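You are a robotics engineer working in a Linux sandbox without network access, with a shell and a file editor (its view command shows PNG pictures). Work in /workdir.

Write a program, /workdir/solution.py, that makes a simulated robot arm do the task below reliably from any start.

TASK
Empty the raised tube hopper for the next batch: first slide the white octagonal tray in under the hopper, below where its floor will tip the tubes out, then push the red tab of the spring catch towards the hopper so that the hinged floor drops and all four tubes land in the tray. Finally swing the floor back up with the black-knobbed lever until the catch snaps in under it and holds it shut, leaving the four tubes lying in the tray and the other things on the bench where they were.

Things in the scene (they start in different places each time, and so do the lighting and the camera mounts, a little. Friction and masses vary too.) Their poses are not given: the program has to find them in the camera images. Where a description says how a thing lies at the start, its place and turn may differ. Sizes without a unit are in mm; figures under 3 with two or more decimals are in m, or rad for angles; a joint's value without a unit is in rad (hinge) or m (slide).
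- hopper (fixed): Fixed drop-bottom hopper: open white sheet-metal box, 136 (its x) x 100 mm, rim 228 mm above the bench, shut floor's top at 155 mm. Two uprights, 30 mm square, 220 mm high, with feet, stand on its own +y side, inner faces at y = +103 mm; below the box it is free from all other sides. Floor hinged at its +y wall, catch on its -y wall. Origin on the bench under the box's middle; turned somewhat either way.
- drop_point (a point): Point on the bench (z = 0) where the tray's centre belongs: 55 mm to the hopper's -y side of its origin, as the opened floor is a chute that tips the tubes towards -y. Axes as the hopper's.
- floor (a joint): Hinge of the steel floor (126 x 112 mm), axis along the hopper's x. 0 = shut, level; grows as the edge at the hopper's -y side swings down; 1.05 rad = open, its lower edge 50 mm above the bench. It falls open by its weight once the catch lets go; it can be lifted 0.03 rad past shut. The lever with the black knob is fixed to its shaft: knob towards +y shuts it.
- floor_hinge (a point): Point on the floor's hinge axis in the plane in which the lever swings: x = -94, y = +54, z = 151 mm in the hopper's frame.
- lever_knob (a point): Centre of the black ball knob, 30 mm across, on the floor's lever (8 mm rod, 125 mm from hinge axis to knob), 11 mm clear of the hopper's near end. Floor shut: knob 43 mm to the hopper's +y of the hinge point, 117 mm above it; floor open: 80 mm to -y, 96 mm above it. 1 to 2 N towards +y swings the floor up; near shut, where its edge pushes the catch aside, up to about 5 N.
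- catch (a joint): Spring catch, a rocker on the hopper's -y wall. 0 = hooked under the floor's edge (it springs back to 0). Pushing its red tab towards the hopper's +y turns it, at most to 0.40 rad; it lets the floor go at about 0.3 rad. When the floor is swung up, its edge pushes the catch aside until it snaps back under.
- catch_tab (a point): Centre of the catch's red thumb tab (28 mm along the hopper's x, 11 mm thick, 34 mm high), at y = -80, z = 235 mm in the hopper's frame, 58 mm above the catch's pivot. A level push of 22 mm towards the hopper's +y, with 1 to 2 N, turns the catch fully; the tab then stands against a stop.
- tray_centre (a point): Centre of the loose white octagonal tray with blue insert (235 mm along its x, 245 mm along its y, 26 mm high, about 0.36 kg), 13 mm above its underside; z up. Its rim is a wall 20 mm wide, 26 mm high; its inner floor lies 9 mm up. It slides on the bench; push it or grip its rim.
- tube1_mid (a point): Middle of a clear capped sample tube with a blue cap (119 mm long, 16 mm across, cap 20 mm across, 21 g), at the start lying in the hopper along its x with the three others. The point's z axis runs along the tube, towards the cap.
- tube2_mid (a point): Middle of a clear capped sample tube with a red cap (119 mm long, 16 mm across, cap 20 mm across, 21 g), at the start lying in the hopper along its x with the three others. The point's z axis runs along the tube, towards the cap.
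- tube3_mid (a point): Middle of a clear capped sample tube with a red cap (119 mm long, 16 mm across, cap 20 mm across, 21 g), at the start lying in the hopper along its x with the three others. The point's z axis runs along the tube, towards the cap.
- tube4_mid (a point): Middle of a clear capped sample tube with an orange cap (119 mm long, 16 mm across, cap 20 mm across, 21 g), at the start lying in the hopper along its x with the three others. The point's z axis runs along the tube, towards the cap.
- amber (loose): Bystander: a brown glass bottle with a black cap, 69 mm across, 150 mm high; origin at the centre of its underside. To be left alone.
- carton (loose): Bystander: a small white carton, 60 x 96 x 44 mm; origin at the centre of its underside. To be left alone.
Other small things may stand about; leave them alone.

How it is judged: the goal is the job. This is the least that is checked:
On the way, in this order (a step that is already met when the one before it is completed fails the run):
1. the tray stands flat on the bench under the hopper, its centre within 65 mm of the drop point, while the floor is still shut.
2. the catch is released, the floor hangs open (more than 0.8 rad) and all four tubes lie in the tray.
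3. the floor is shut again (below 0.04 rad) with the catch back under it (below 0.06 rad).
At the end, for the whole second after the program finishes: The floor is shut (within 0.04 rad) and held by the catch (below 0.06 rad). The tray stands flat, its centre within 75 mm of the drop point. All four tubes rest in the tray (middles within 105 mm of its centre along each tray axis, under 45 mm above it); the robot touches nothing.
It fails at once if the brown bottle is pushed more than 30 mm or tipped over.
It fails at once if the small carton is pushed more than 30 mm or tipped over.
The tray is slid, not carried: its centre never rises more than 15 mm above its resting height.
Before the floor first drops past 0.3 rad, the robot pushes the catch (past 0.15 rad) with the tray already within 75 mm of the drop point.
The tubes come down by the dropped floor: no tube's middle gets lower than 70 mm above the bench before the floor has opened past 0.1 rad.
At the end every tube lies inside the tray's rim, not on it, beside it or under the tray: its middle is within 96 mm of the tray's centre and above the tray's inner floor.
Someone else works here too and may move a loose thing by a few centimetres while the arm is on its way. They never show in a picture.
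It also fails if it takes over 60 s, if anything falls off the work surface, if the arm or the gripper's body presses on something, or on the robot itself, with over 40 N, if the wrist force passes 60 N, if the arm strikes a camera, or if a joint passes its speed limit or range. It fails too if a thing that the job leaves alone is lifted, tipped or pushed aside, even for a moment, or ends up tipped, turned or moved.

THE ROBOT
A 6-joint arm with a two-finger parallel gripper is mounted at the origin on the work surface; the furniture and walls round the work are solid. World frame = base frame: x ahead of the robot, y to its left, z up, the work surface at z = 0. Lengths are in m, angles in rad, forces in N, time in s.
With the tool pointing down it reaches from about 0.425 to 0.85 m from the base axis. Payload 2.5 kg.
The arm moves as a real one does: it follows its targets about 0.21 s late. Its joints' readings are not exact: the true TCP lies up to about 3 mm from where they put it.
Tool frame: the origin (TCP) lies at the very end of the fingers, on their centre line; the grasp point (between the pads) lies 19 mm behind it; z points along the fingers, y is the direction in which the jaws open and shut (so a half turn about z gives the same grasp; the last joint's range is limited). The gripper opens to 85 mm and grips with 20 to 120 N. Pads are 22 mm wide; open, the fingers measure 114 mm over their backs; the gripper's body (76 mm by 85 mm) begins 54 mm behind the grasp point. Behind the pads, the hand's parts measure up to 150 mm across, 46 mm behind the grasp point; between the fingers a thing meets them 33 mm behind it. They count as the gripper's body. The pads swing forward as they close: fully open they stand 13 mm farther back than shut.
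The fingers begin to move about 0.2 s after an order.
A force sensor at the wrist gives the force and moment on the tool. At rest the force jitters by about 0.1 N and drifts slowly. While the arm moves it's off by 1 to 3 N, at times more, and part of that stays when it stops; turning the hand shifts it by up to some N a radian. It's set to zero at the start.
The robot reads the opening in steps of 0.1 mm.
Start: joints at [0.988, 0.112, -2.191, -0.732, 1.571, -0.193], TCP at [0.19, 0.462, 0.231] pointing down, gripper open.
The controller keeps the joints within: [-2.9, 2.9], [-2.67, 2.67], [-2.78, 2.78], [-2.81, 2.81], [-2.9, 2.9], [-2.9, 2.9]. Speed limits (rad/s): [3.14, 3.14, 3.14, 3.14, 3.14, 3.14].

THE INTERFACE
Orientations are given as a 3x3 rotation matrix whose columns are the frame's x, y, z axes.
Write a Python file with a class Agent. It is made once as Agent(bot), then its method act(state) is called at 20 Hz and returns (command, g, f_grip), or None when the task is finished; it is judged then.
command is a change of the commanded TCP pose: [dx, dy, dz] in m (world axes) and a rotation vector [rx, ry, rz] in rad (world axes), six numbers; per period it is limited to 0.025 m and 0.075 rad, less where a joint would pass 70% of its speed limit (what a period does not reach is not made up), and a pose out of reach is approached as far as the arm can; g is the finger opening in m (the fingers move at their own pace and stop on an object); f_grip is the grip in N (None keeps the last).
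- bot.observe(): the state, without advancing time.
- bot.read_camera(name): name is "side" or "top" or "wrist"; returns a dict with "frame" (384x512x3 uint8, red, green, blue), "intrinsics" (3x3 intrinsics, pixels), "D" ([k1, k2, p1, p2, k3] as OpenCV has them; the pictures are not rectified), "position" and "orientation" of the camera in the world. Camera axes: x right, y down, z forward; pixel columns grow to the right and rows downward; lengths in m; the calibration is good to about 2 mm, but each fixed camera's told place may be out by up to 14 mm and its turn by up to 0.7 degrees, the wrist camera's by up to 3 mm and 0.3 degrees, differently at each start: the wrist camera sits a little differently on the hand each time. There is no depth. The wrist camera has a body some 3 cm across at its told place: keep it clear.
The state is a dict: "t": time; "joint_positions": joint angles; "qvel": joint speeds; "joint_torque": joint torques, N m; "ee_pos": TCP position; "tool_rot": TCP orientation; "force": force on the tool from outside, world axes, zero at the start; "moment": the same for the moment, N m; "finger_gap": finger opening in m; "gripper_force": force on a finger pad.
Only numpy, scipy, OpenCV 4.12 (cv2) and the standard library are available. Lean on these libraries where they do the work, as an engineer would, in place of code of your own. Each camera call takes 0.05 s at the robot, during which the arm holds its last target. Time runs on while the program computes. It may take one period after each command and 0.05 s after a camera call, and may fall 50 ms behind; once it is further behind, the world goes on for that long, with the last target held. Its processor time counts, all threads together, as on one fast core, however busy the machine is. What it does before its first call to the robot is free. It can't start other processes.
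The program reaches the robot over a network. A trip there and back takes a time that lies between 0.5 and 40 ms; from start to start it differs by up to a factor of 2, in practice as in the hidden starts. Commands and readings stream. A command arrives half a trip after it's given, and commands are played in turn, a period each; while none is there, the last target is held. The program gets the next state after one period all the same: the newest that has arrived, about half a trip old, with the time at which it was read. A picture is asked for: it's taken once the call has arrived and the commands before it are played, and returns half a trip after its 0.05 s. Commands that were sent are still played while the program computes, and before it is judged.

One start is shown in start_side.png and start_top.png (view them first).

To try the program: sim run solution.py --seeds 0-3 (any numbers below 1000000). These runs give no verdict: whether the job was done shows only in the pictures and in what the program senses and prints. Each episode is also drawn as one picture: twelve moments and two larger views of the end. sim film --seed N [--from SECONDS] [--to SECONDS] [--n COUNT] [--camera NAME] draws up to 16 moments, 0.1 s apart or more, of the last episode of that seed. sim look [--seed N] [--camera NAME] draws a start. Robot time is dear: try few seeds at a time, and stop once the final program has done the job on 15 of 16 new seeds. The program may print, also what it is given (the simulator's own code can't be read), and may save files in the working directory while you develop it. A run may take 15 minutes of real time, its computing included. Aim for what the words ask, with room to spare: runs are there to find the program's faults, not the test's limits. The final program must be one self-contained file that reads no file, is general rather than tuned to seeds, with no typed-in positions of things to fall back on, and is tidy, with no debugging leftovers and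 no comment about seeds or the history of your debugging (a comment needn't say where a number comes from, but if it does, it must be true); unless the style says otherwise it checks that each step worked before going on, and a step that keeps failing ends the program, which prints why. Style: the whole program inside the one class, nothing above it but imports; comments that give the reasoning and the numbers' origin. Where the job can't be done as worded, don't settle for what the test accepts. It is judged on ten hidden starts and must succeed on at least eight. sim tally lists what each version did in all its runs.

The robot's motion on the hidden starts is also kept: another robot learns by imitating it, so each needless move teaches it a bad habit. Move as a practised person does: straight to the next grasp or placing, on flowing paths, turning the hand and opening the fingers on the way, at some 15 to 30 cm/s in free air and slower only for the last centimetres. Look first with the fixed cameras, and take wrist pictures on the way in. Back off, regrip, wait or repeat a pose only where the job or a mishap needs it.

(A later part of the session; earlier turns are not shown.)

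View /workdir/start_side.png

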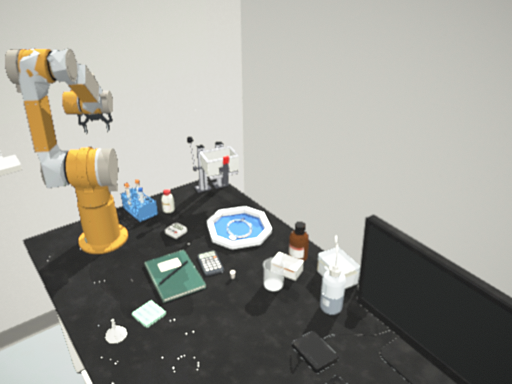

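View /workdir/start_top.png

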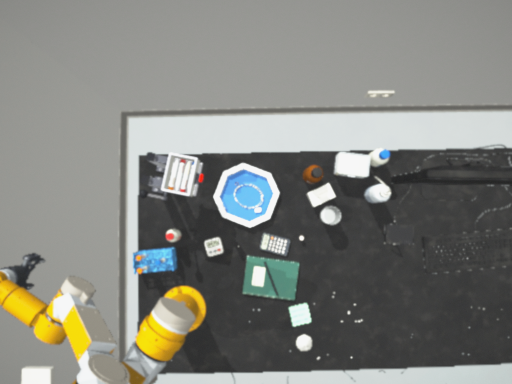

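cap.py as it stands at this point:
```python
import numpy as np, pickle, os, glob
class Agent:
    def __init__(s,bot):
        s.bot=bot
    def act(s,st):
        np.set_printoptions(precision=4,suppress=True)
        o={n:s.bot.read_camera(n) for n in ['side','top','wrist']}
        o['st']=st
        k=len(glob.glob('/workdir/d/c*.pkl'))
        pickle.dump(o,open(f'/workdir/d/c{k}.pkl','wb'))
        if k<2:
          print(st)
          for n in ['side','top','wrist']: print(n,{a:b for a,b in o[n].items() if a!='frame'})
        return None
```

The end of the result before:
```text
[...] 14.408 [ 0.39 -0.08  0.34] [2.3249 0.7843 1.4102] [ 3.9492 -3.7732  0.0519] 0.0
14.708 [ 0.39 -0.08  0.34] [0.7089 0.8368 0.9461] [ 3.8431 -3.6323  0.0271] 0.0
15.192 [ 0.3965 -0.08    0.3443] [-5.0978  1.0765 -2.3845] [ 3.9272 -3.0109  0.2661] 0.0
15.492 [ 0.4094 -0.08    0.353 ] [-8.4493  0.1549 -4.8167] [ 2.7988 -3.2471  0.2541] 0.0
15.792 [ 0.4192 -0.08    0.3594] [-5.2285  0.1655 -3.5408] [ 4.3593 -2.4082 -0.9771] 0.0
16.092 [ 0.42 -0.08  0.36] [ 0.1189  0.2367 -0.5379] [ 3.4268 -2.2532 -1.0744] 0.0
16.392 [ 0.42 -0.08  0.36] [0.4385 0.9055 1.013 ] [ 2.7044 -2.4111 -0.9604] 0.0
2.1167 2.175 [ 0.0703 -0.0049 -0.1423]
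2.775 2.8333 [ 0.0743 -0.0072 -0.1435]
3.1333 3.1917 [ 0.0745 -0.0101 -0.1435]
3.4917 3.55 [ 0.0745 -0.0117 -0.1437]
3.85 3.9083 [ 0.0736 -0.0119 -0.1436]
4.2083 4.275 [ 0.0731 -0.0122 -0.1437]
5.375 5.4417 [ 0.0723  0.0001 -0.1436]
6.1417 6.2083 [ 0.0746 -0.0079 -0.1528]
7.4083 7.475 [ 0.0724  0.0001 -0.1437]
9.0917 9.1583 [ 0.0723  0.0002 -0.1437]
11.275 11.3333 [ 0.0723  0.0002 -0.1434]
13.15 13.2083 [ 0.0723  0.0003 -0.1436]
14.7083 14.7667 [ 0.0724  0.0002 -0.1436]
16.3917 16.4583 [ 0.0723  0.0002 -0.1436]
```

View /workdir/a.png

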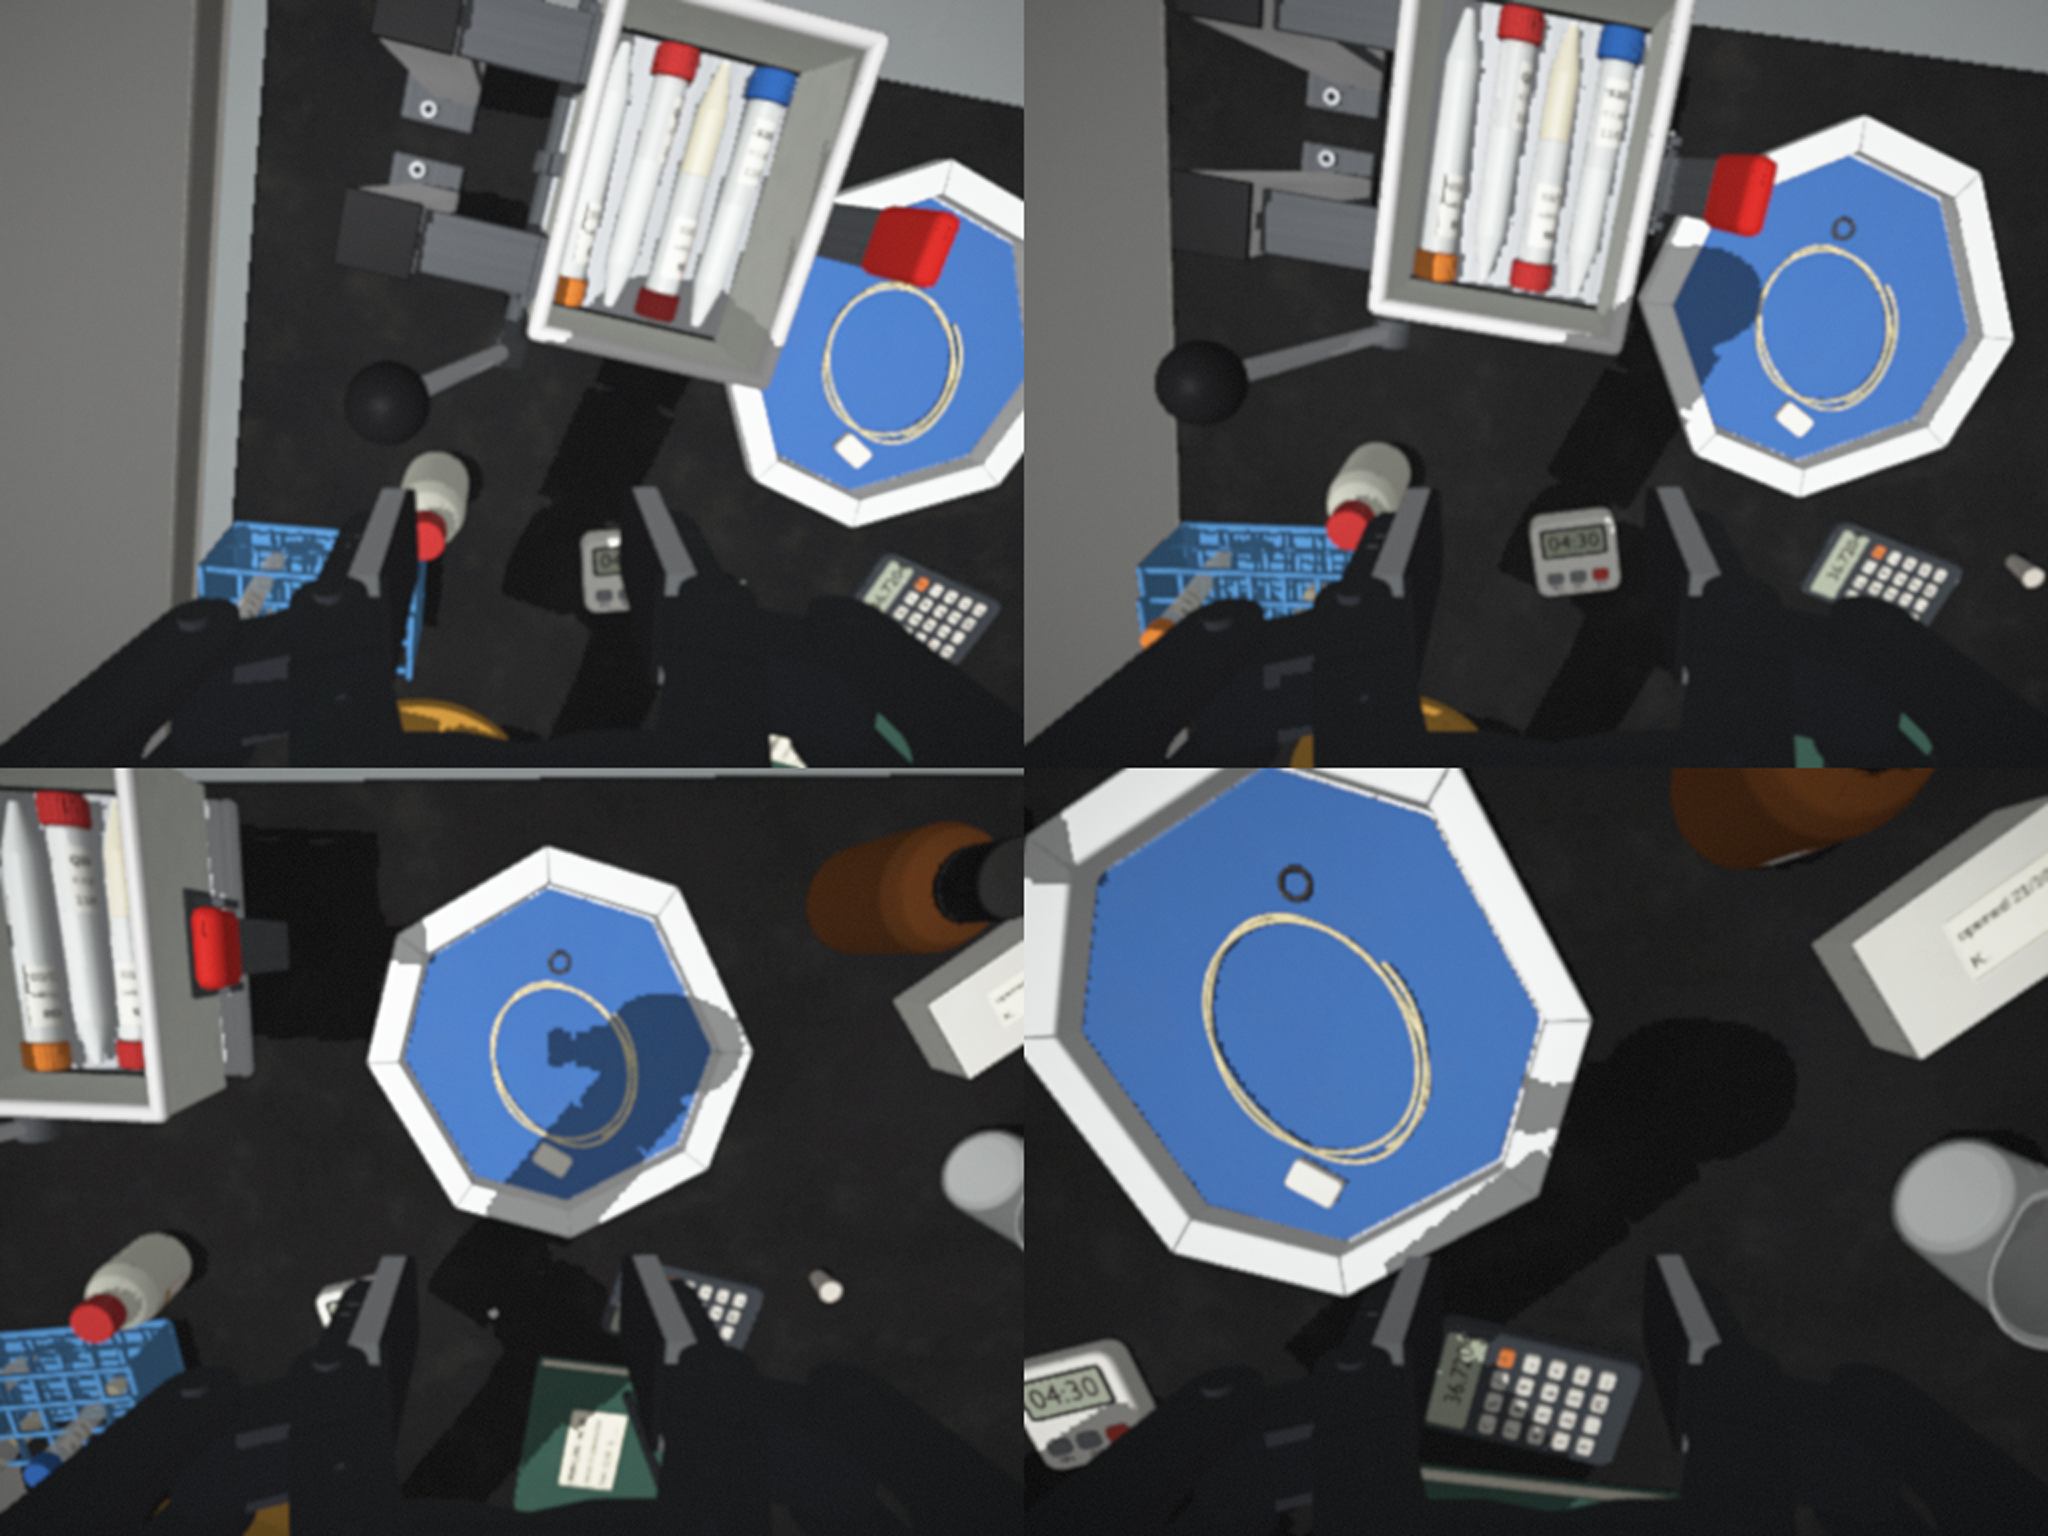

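```bash
cd /workdir; cat > meas.py <<'E'
import numpy as np,pickle,cv2
np.set_printoptions(precision=4,suppress=True,linewidth=150)
L,P=pickle.load(open('d/ex.pkl','rb'))
W=[p for p in P if p['n']=='wrist']
def proj(c,X):
    R=c['orientation'].T
    return cv2.projectPoints(X.reshape(-1,3),cv2.Rodrigues(R)[0],-R@c['position'],c['intrinsics'],c['D'])[0].reshape(X.shape[:-1]+(2,)).astype('f4')
def warp(c,ctr,z,h,res):
    a=np.arange(-h,h,res);X,Y=np.meshgrid(a+ctr[0],a+ctr[1])
    uv=proj(c,np.dstack([X,Y,X*0+z]))
    return cv2.remap(c['frame'],uv,None,cv2.INTER_CUBIC)
O=[]
for i in [5,6,7,10]:
    im=warp(W[i],(.42,-.29),.026,.15,.0005);O.append(im)
    m=(im.max(2)>70).astype('u1')
    cs=max(cv2.findContours(m,cv2.RETR_EXTERNAL,cv2.CHAIN_APPROX_NONE)[0],key=cv2.contourArea)
    v=cv2.approxPolyN(cs,8).reshape(-1,2)*.0005-.15
    c=v.mean(0);v=v-c;e=np.roll(v,-1,0)-v;n=np.c_[e[:,1],-e[:,0]]/np.linalg.norm(e,axis=1)[:,None]
    print(c+(.42,-.29));print(' ang',np.degrees(np.arctan2(n[:,1],n[:,0])).round(1),'\n apo',(n*v).sum(1),'\n len',np.linalg.norm(e,axis=1))
O2=[warp(W[i],(.505,-.07),.226,.15,.0005) for i in [3,4,5,11]]
cv2.imwrite('a.png',np.vstack([np.hstack(O[:3]),np.hstack([O[3]]+O2[:2]),np.hstack(O2[2:]+[warp(W[6],(.505,-.07),.226,.15,.0005)])])[...,::-1])
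E
python3 meas.py; sim run cap.py --seeds 2-13 | grep -c ran; python3 -c "
import cv2,numpy as np,pickle
C=[pickle.load(open(f'd/c{k}.pkl','rb')) for k in range(2,14)]
z=lambda a:cv2.resize(a,None,fx=2,fy=2,interpolation=cv2.INTER_CUBIC)[...,::-1]
T=[z(c['top']['frame'][105:285,115:385]) for c in C]
cv2.imwrite('b.png',np.vstack([np.hstack(T[i:i+3]) for i in range(0,12,3)]))"
```

View /workdir/a.png

View /workdir/b.png

```text
[ 0.4559 -0.2772]
 ang [  -0.    28.7   74.2  118.8  162.  -150.9 -106.3  -61.2] 
 apo [0.1136 0.1249 0.1239 0.1128 0.1229 0.1251 0.1337 0.1273] 
 len [0.1355 0.0593 0.0883 0.1215 0.0904 0.115  0.0891 0.1215]
[ 0.4546 -0.2777]
 ang [  -0.    28.6   73.6  119.1  164.7 -150.9 -105.9  -61.4] 
 apo [0.1149 0.125  0.1242 0.1139 0.1236 0.1251 0.1325 0.126 ] 
 len [0.131  0.0615 0.0902 0.1235 0.0912 0.111  0.0894 0.1231]
[ 0.4543 -0.2772]
 ang [  -0.    29.    73.5  119.1  164.1 -151.8 -105.3  -60.9] 
 apo [0.1152 0.1244 0.1235 0.1136 0.1241 0.1247 0.1326 0.1261] 
 len [0.129  0.0629 0.0897 0.1235 0.0878 0.1141 0.0907 0.1224]
[ 0.4408 -0.2762]
 ang [  -0.    28.4   74.1  116.   141.9 -140.3 -105.8  -61. ] 
 apo [0.1287 0.1361 0.126  0.1086 0.1483 0.1243 0.1307 0.1343] 
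 len [0.1305 0.062  0.0894 0.1836 0.0381 0.1747 0.0883 0.1229]
12
```

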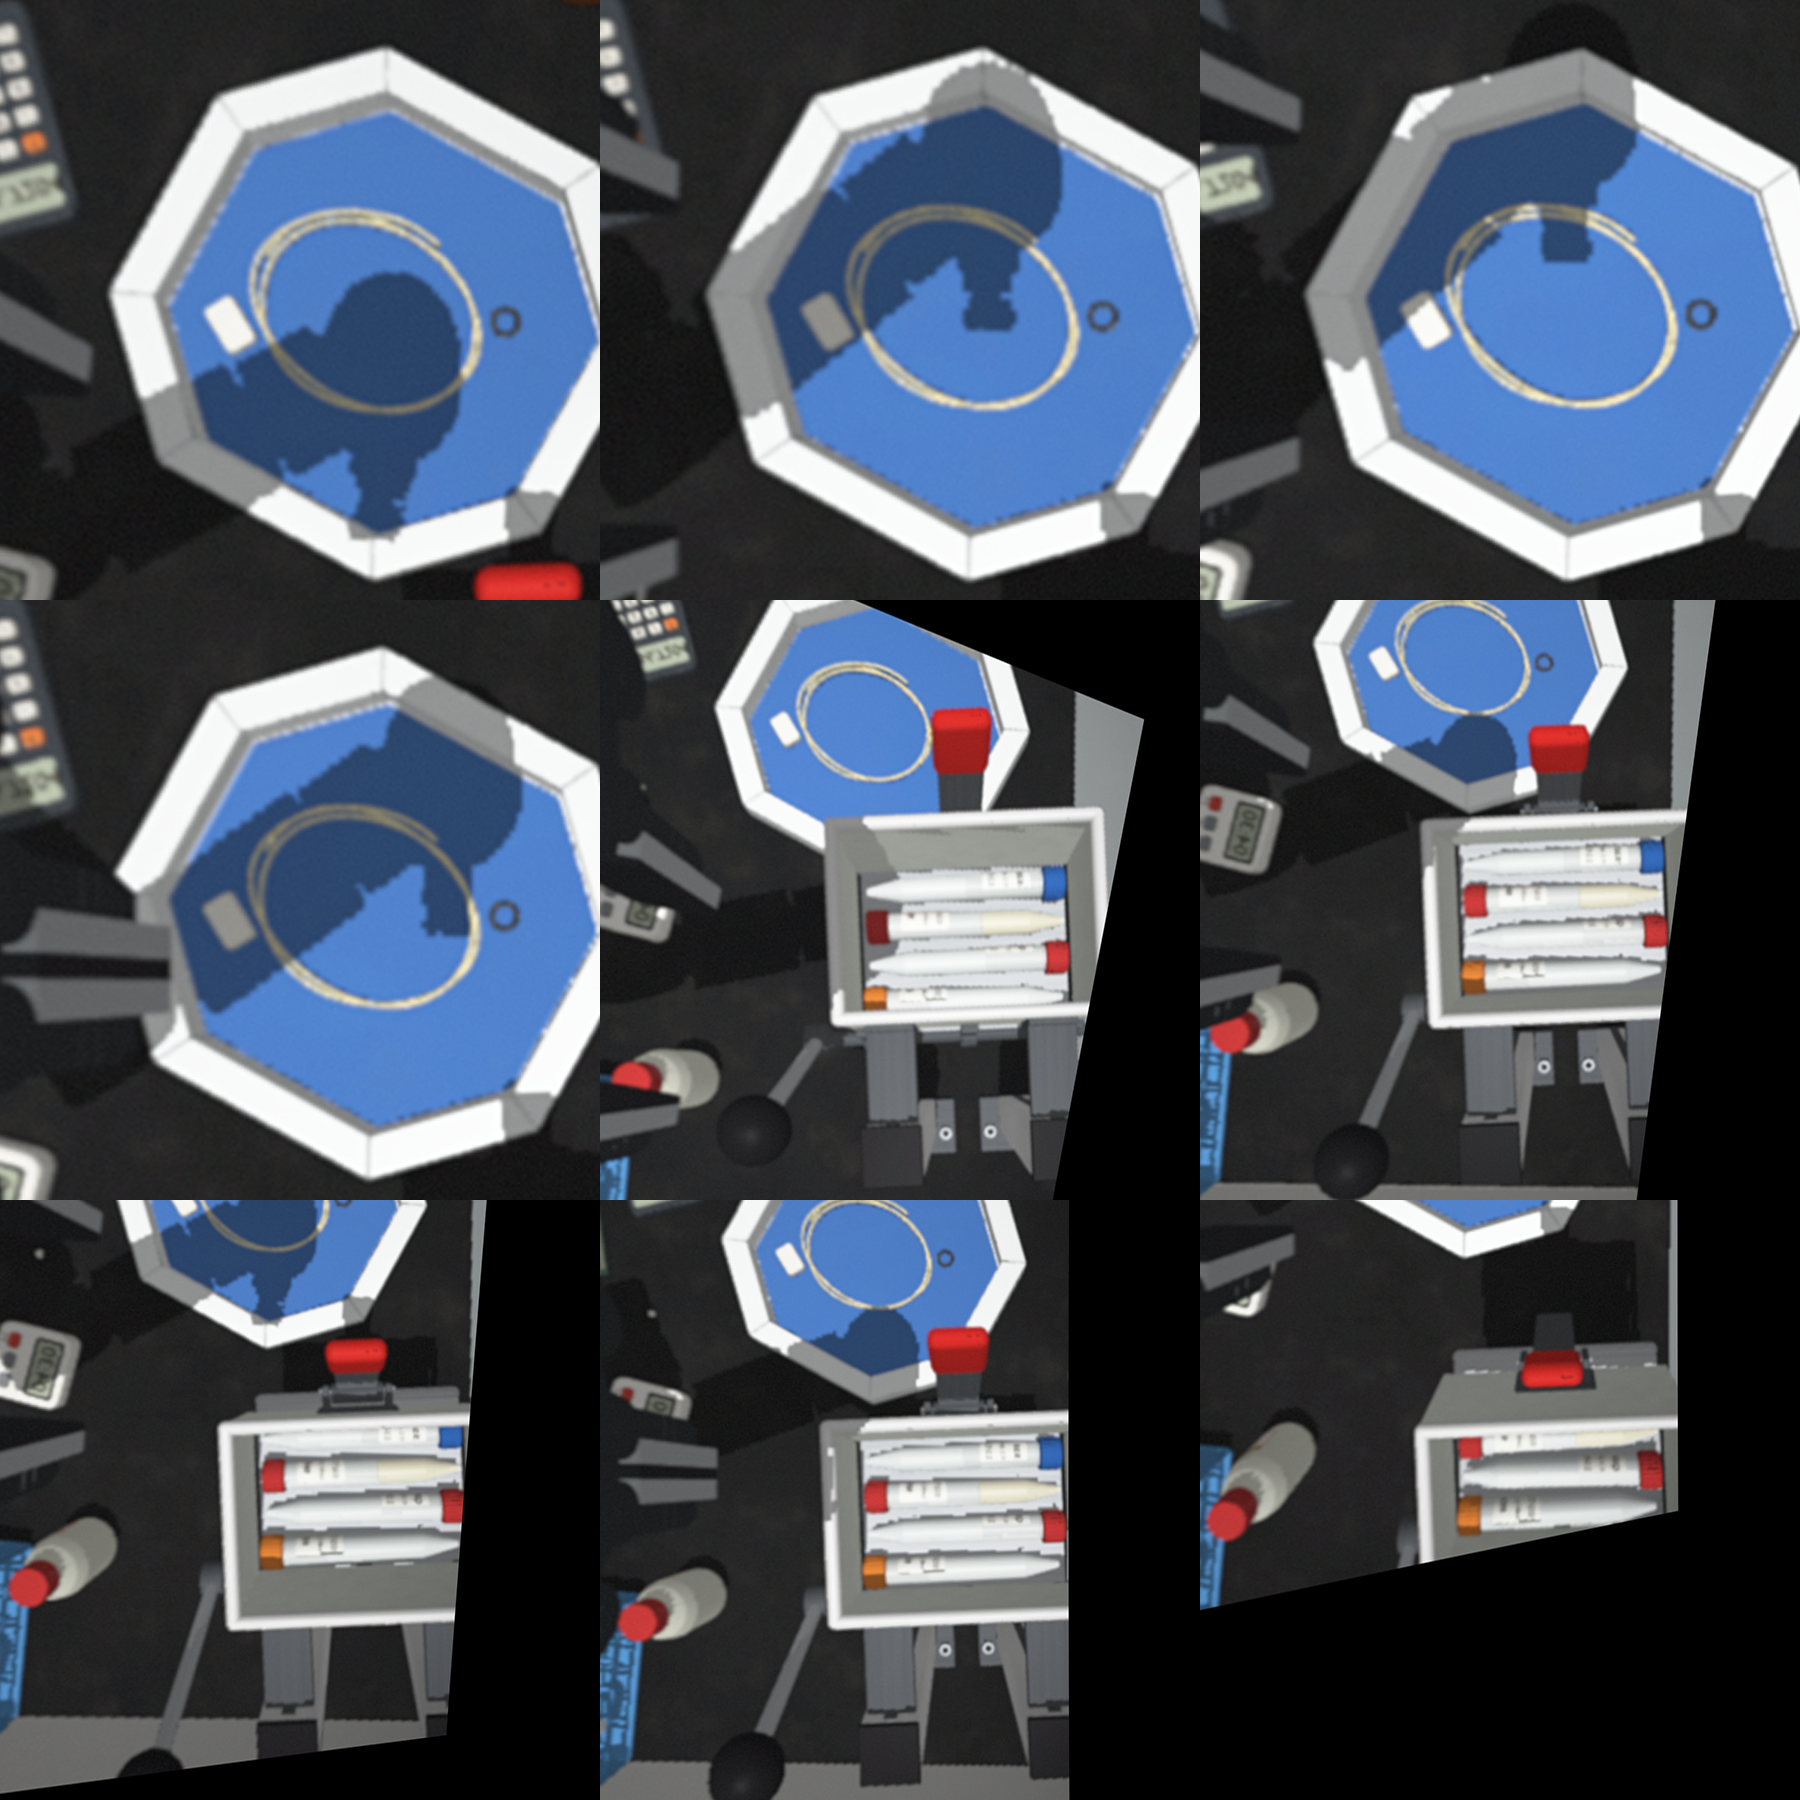

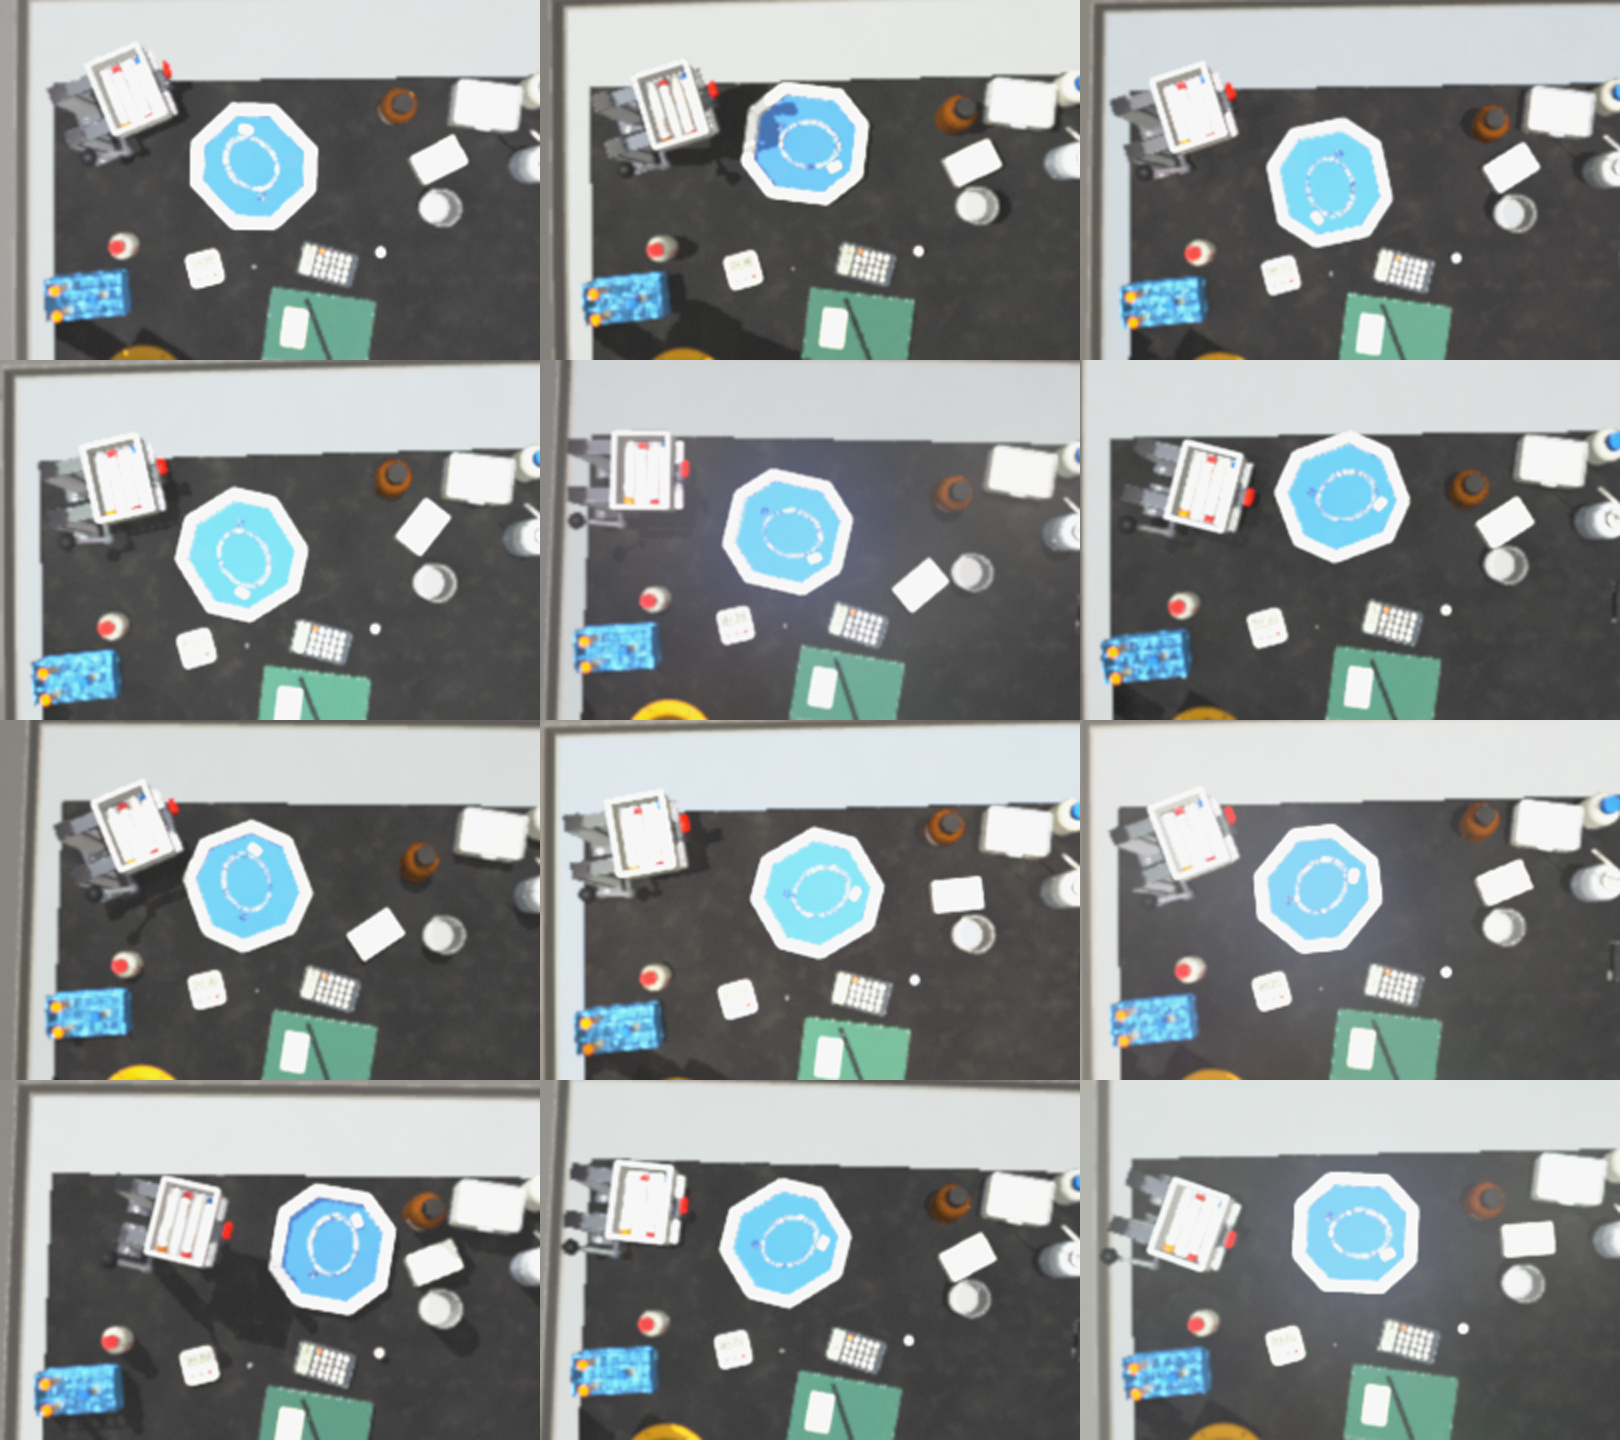

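```bash
cd /workdir; cat > cl.py <<'E'
import numpy as np
from scipy.spatial.transform import Rotation as Ro
def boxd(P,lo,hi): return np.linalg.norm(np.maximum(np.maximum(lo-P,P-hi),0),axis=1).min()
for lean in [0,10,15,20]:
  for az in [215,225,235]:
    o=[]
    for yaw,h in [(-25,(.48,-.1)),(0,(.5,-.07)),(25,(.54,-.03)),(25,(.5,-.1))]:
        H=Ro.from_euler('z',yaw,degrees=True);h=np.r_[h,0];a=np.radians(az)
        p=h+H.apply([.11*np.cos(a),-.055+.11*np.sin(a),.016]);z=Ro.from_euler('ZYX',[az+yaw+90,lean,180],degrees=True).as_matrix()[:,2]
        w=p-.2328*z;q1=np.arctan2(w[1],w[0])-np.arcsin(.0957/np.hypot(*w[:2]));n=np.array([-np.sin(q1),np.cos(q1),0])
        l=np.cross(n,z);l/=np.linalg.norm(l);l*=np.sign(l@w)
        P=H.inv().apply(w-np.linspace(0,.227,40)[:,None]*l-h)
        o.append(min(boxd(P,np.array([-.07,-.052,.14]),np.array([.07,.052,.228])),boxd(P,np.array([-.014,-.086,.14]),np.array([.014,-.07,.252]))))
    print(lean,az,np.round(o,3))
E
python3 cl.py; python3 -c "
import cv2,numpy as np,pickle
np.set_printoptions(linewidth=200)
for k in [0,3,6,10,11,13]:
  for n in ['top','side']:
    c=pickle.load(open(f'd/c{k}.pkl','rb'))[n];f=c['frame'];h=cv2.cvtColor(f,cv2.COLOR_RGB2HSV)
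    m=((h[...,1]>90)&(h[...,2]>50)&((h[...,0]<17)|(h[...,0]>170))).astype('u1')
    N,l,s,ce=cv2.connectedComponentsWithStats(m)
    print(k,n,[(ce[i].astype(int).tolist(),int(s[i,4]),np.median(f[l==i],0).astype(int).tolist()) for i in range(1,N) if s[i,4]>12])
"
```

```text
0 215 [0.072 0.068 0.059 0.052]
0 225 [0.079 0.072 0.058 0.049]
0 235 [0.077 0.073 0.054 0.043]
10 215 [0.084 0.081 0.064 0.054]
10 225 [0.083 0.08  0.059 0.049]
10 235 [0.083 0.075 0.053 0.043]
15 215 [0.091 0.087 0.068 0.058]
15 225 [0.091 0.083 0.063 0.053]
15 235 [0.088 0.074 0.058 0.048]
20 215 [0.102 0.094 0.074 0.063]
20 225 [0.099 0.085 0.069 0.059]
20 235 [0.092 0.074 0.055 0.043]
0 top [([160, 146], 16, [238, 108, 101]), ([310, 157], 239, [106, 68, 34]), ([183, 156], 48, [233, 65, 61]), ([166, 227], 54, [246, 90, 83]), ([135, 248], 15, [236, 163, 131]), ([137, 262], 18, [211, 150, 102])]
0 side [([228, 141], 41, [221, 73, 65]), ([138, 170], 15, [240, 166, 108]), ([128, 174], 15, [234, 169, 111]), ([168, 181], 39, [219, 82, 78]), ([128, 221], 21, [144, 107, 64]), ([306, 232], 515, [122, 73, 40])]
3 top [([201, 149], 44, [215, 61, 53]), ([320, 163], 245, [117, 72, 34]), ([171, 229], 57, [244, 97, 91]), ([142, 264], 16, [221, 149, 92])]
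3 side [([243, 153], 33, [189, 67, 66]), ([139, 181], 14, [235, 161, 107]), ([169, 192], 37, [203, 94, 91]), ([310, 246], 401, [111, 70, 41])]
6 top [([187, 159], 39, [241, 91, 95]), ([320, 171], 122, [133, 93, 72]), ([168, 224], 50, [246, 99, 101])]
6 side [([231, 147], 42, [188, 58, 61]), ([143, 174], 14, [231, 159, 102]), ([133, 178], 13, [238, 158, 108]), ([172, 185], 40, [198, 86, 86]), ([306, 244], 397, [102, 62, 37])]
10 top [([313, 157], 211, [119, 79, 52]), ([189, 151], 40, [233, 99, 99]), ([165, 230], 50, [246, 102, 101]), ([136, 265], 14, [236, 167, 120])]
10 side [([71, 152], 24, [154, 117, 78]), ([243, 148], 29, [213, 107, 101]), ([131, 176], 16, [233, 166, 111]), ([171, 185], 33, [203, 100, 96]), ([317, 244], 473, [134, 98, 75])]
11 top [([325, 170], 224, [116, 73, 37]), ([228, 179], 50, [215, 56, 51]), ([195, 189], 15, [226, 155, 121]), ([169, 235], 53, [244, 89, 86])]
11 side [([243, 167], 39, [198, 88, 85]), ([132, 181], 14, [229, 164, 109]), ([172, 189], 37, [196, 103, 100])]
13 top [([315, 164], 105, [147, 105, 84]), ([189, 184], 39, [244, 97, 95]), ([170, 193], 13, [244, 127, 123]), ([172, 226], 50, [245, 101, 99])]
13 side [([208, 158], 48, [202, 65, 61]), ([136, 181], 16, [231, 155, 105]), ([126, 185], 14, [239, 161, 102]), ([166, 192], 35, [187, 81, 79]), ([298, 241], 353, [114, 72, 43])]
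```

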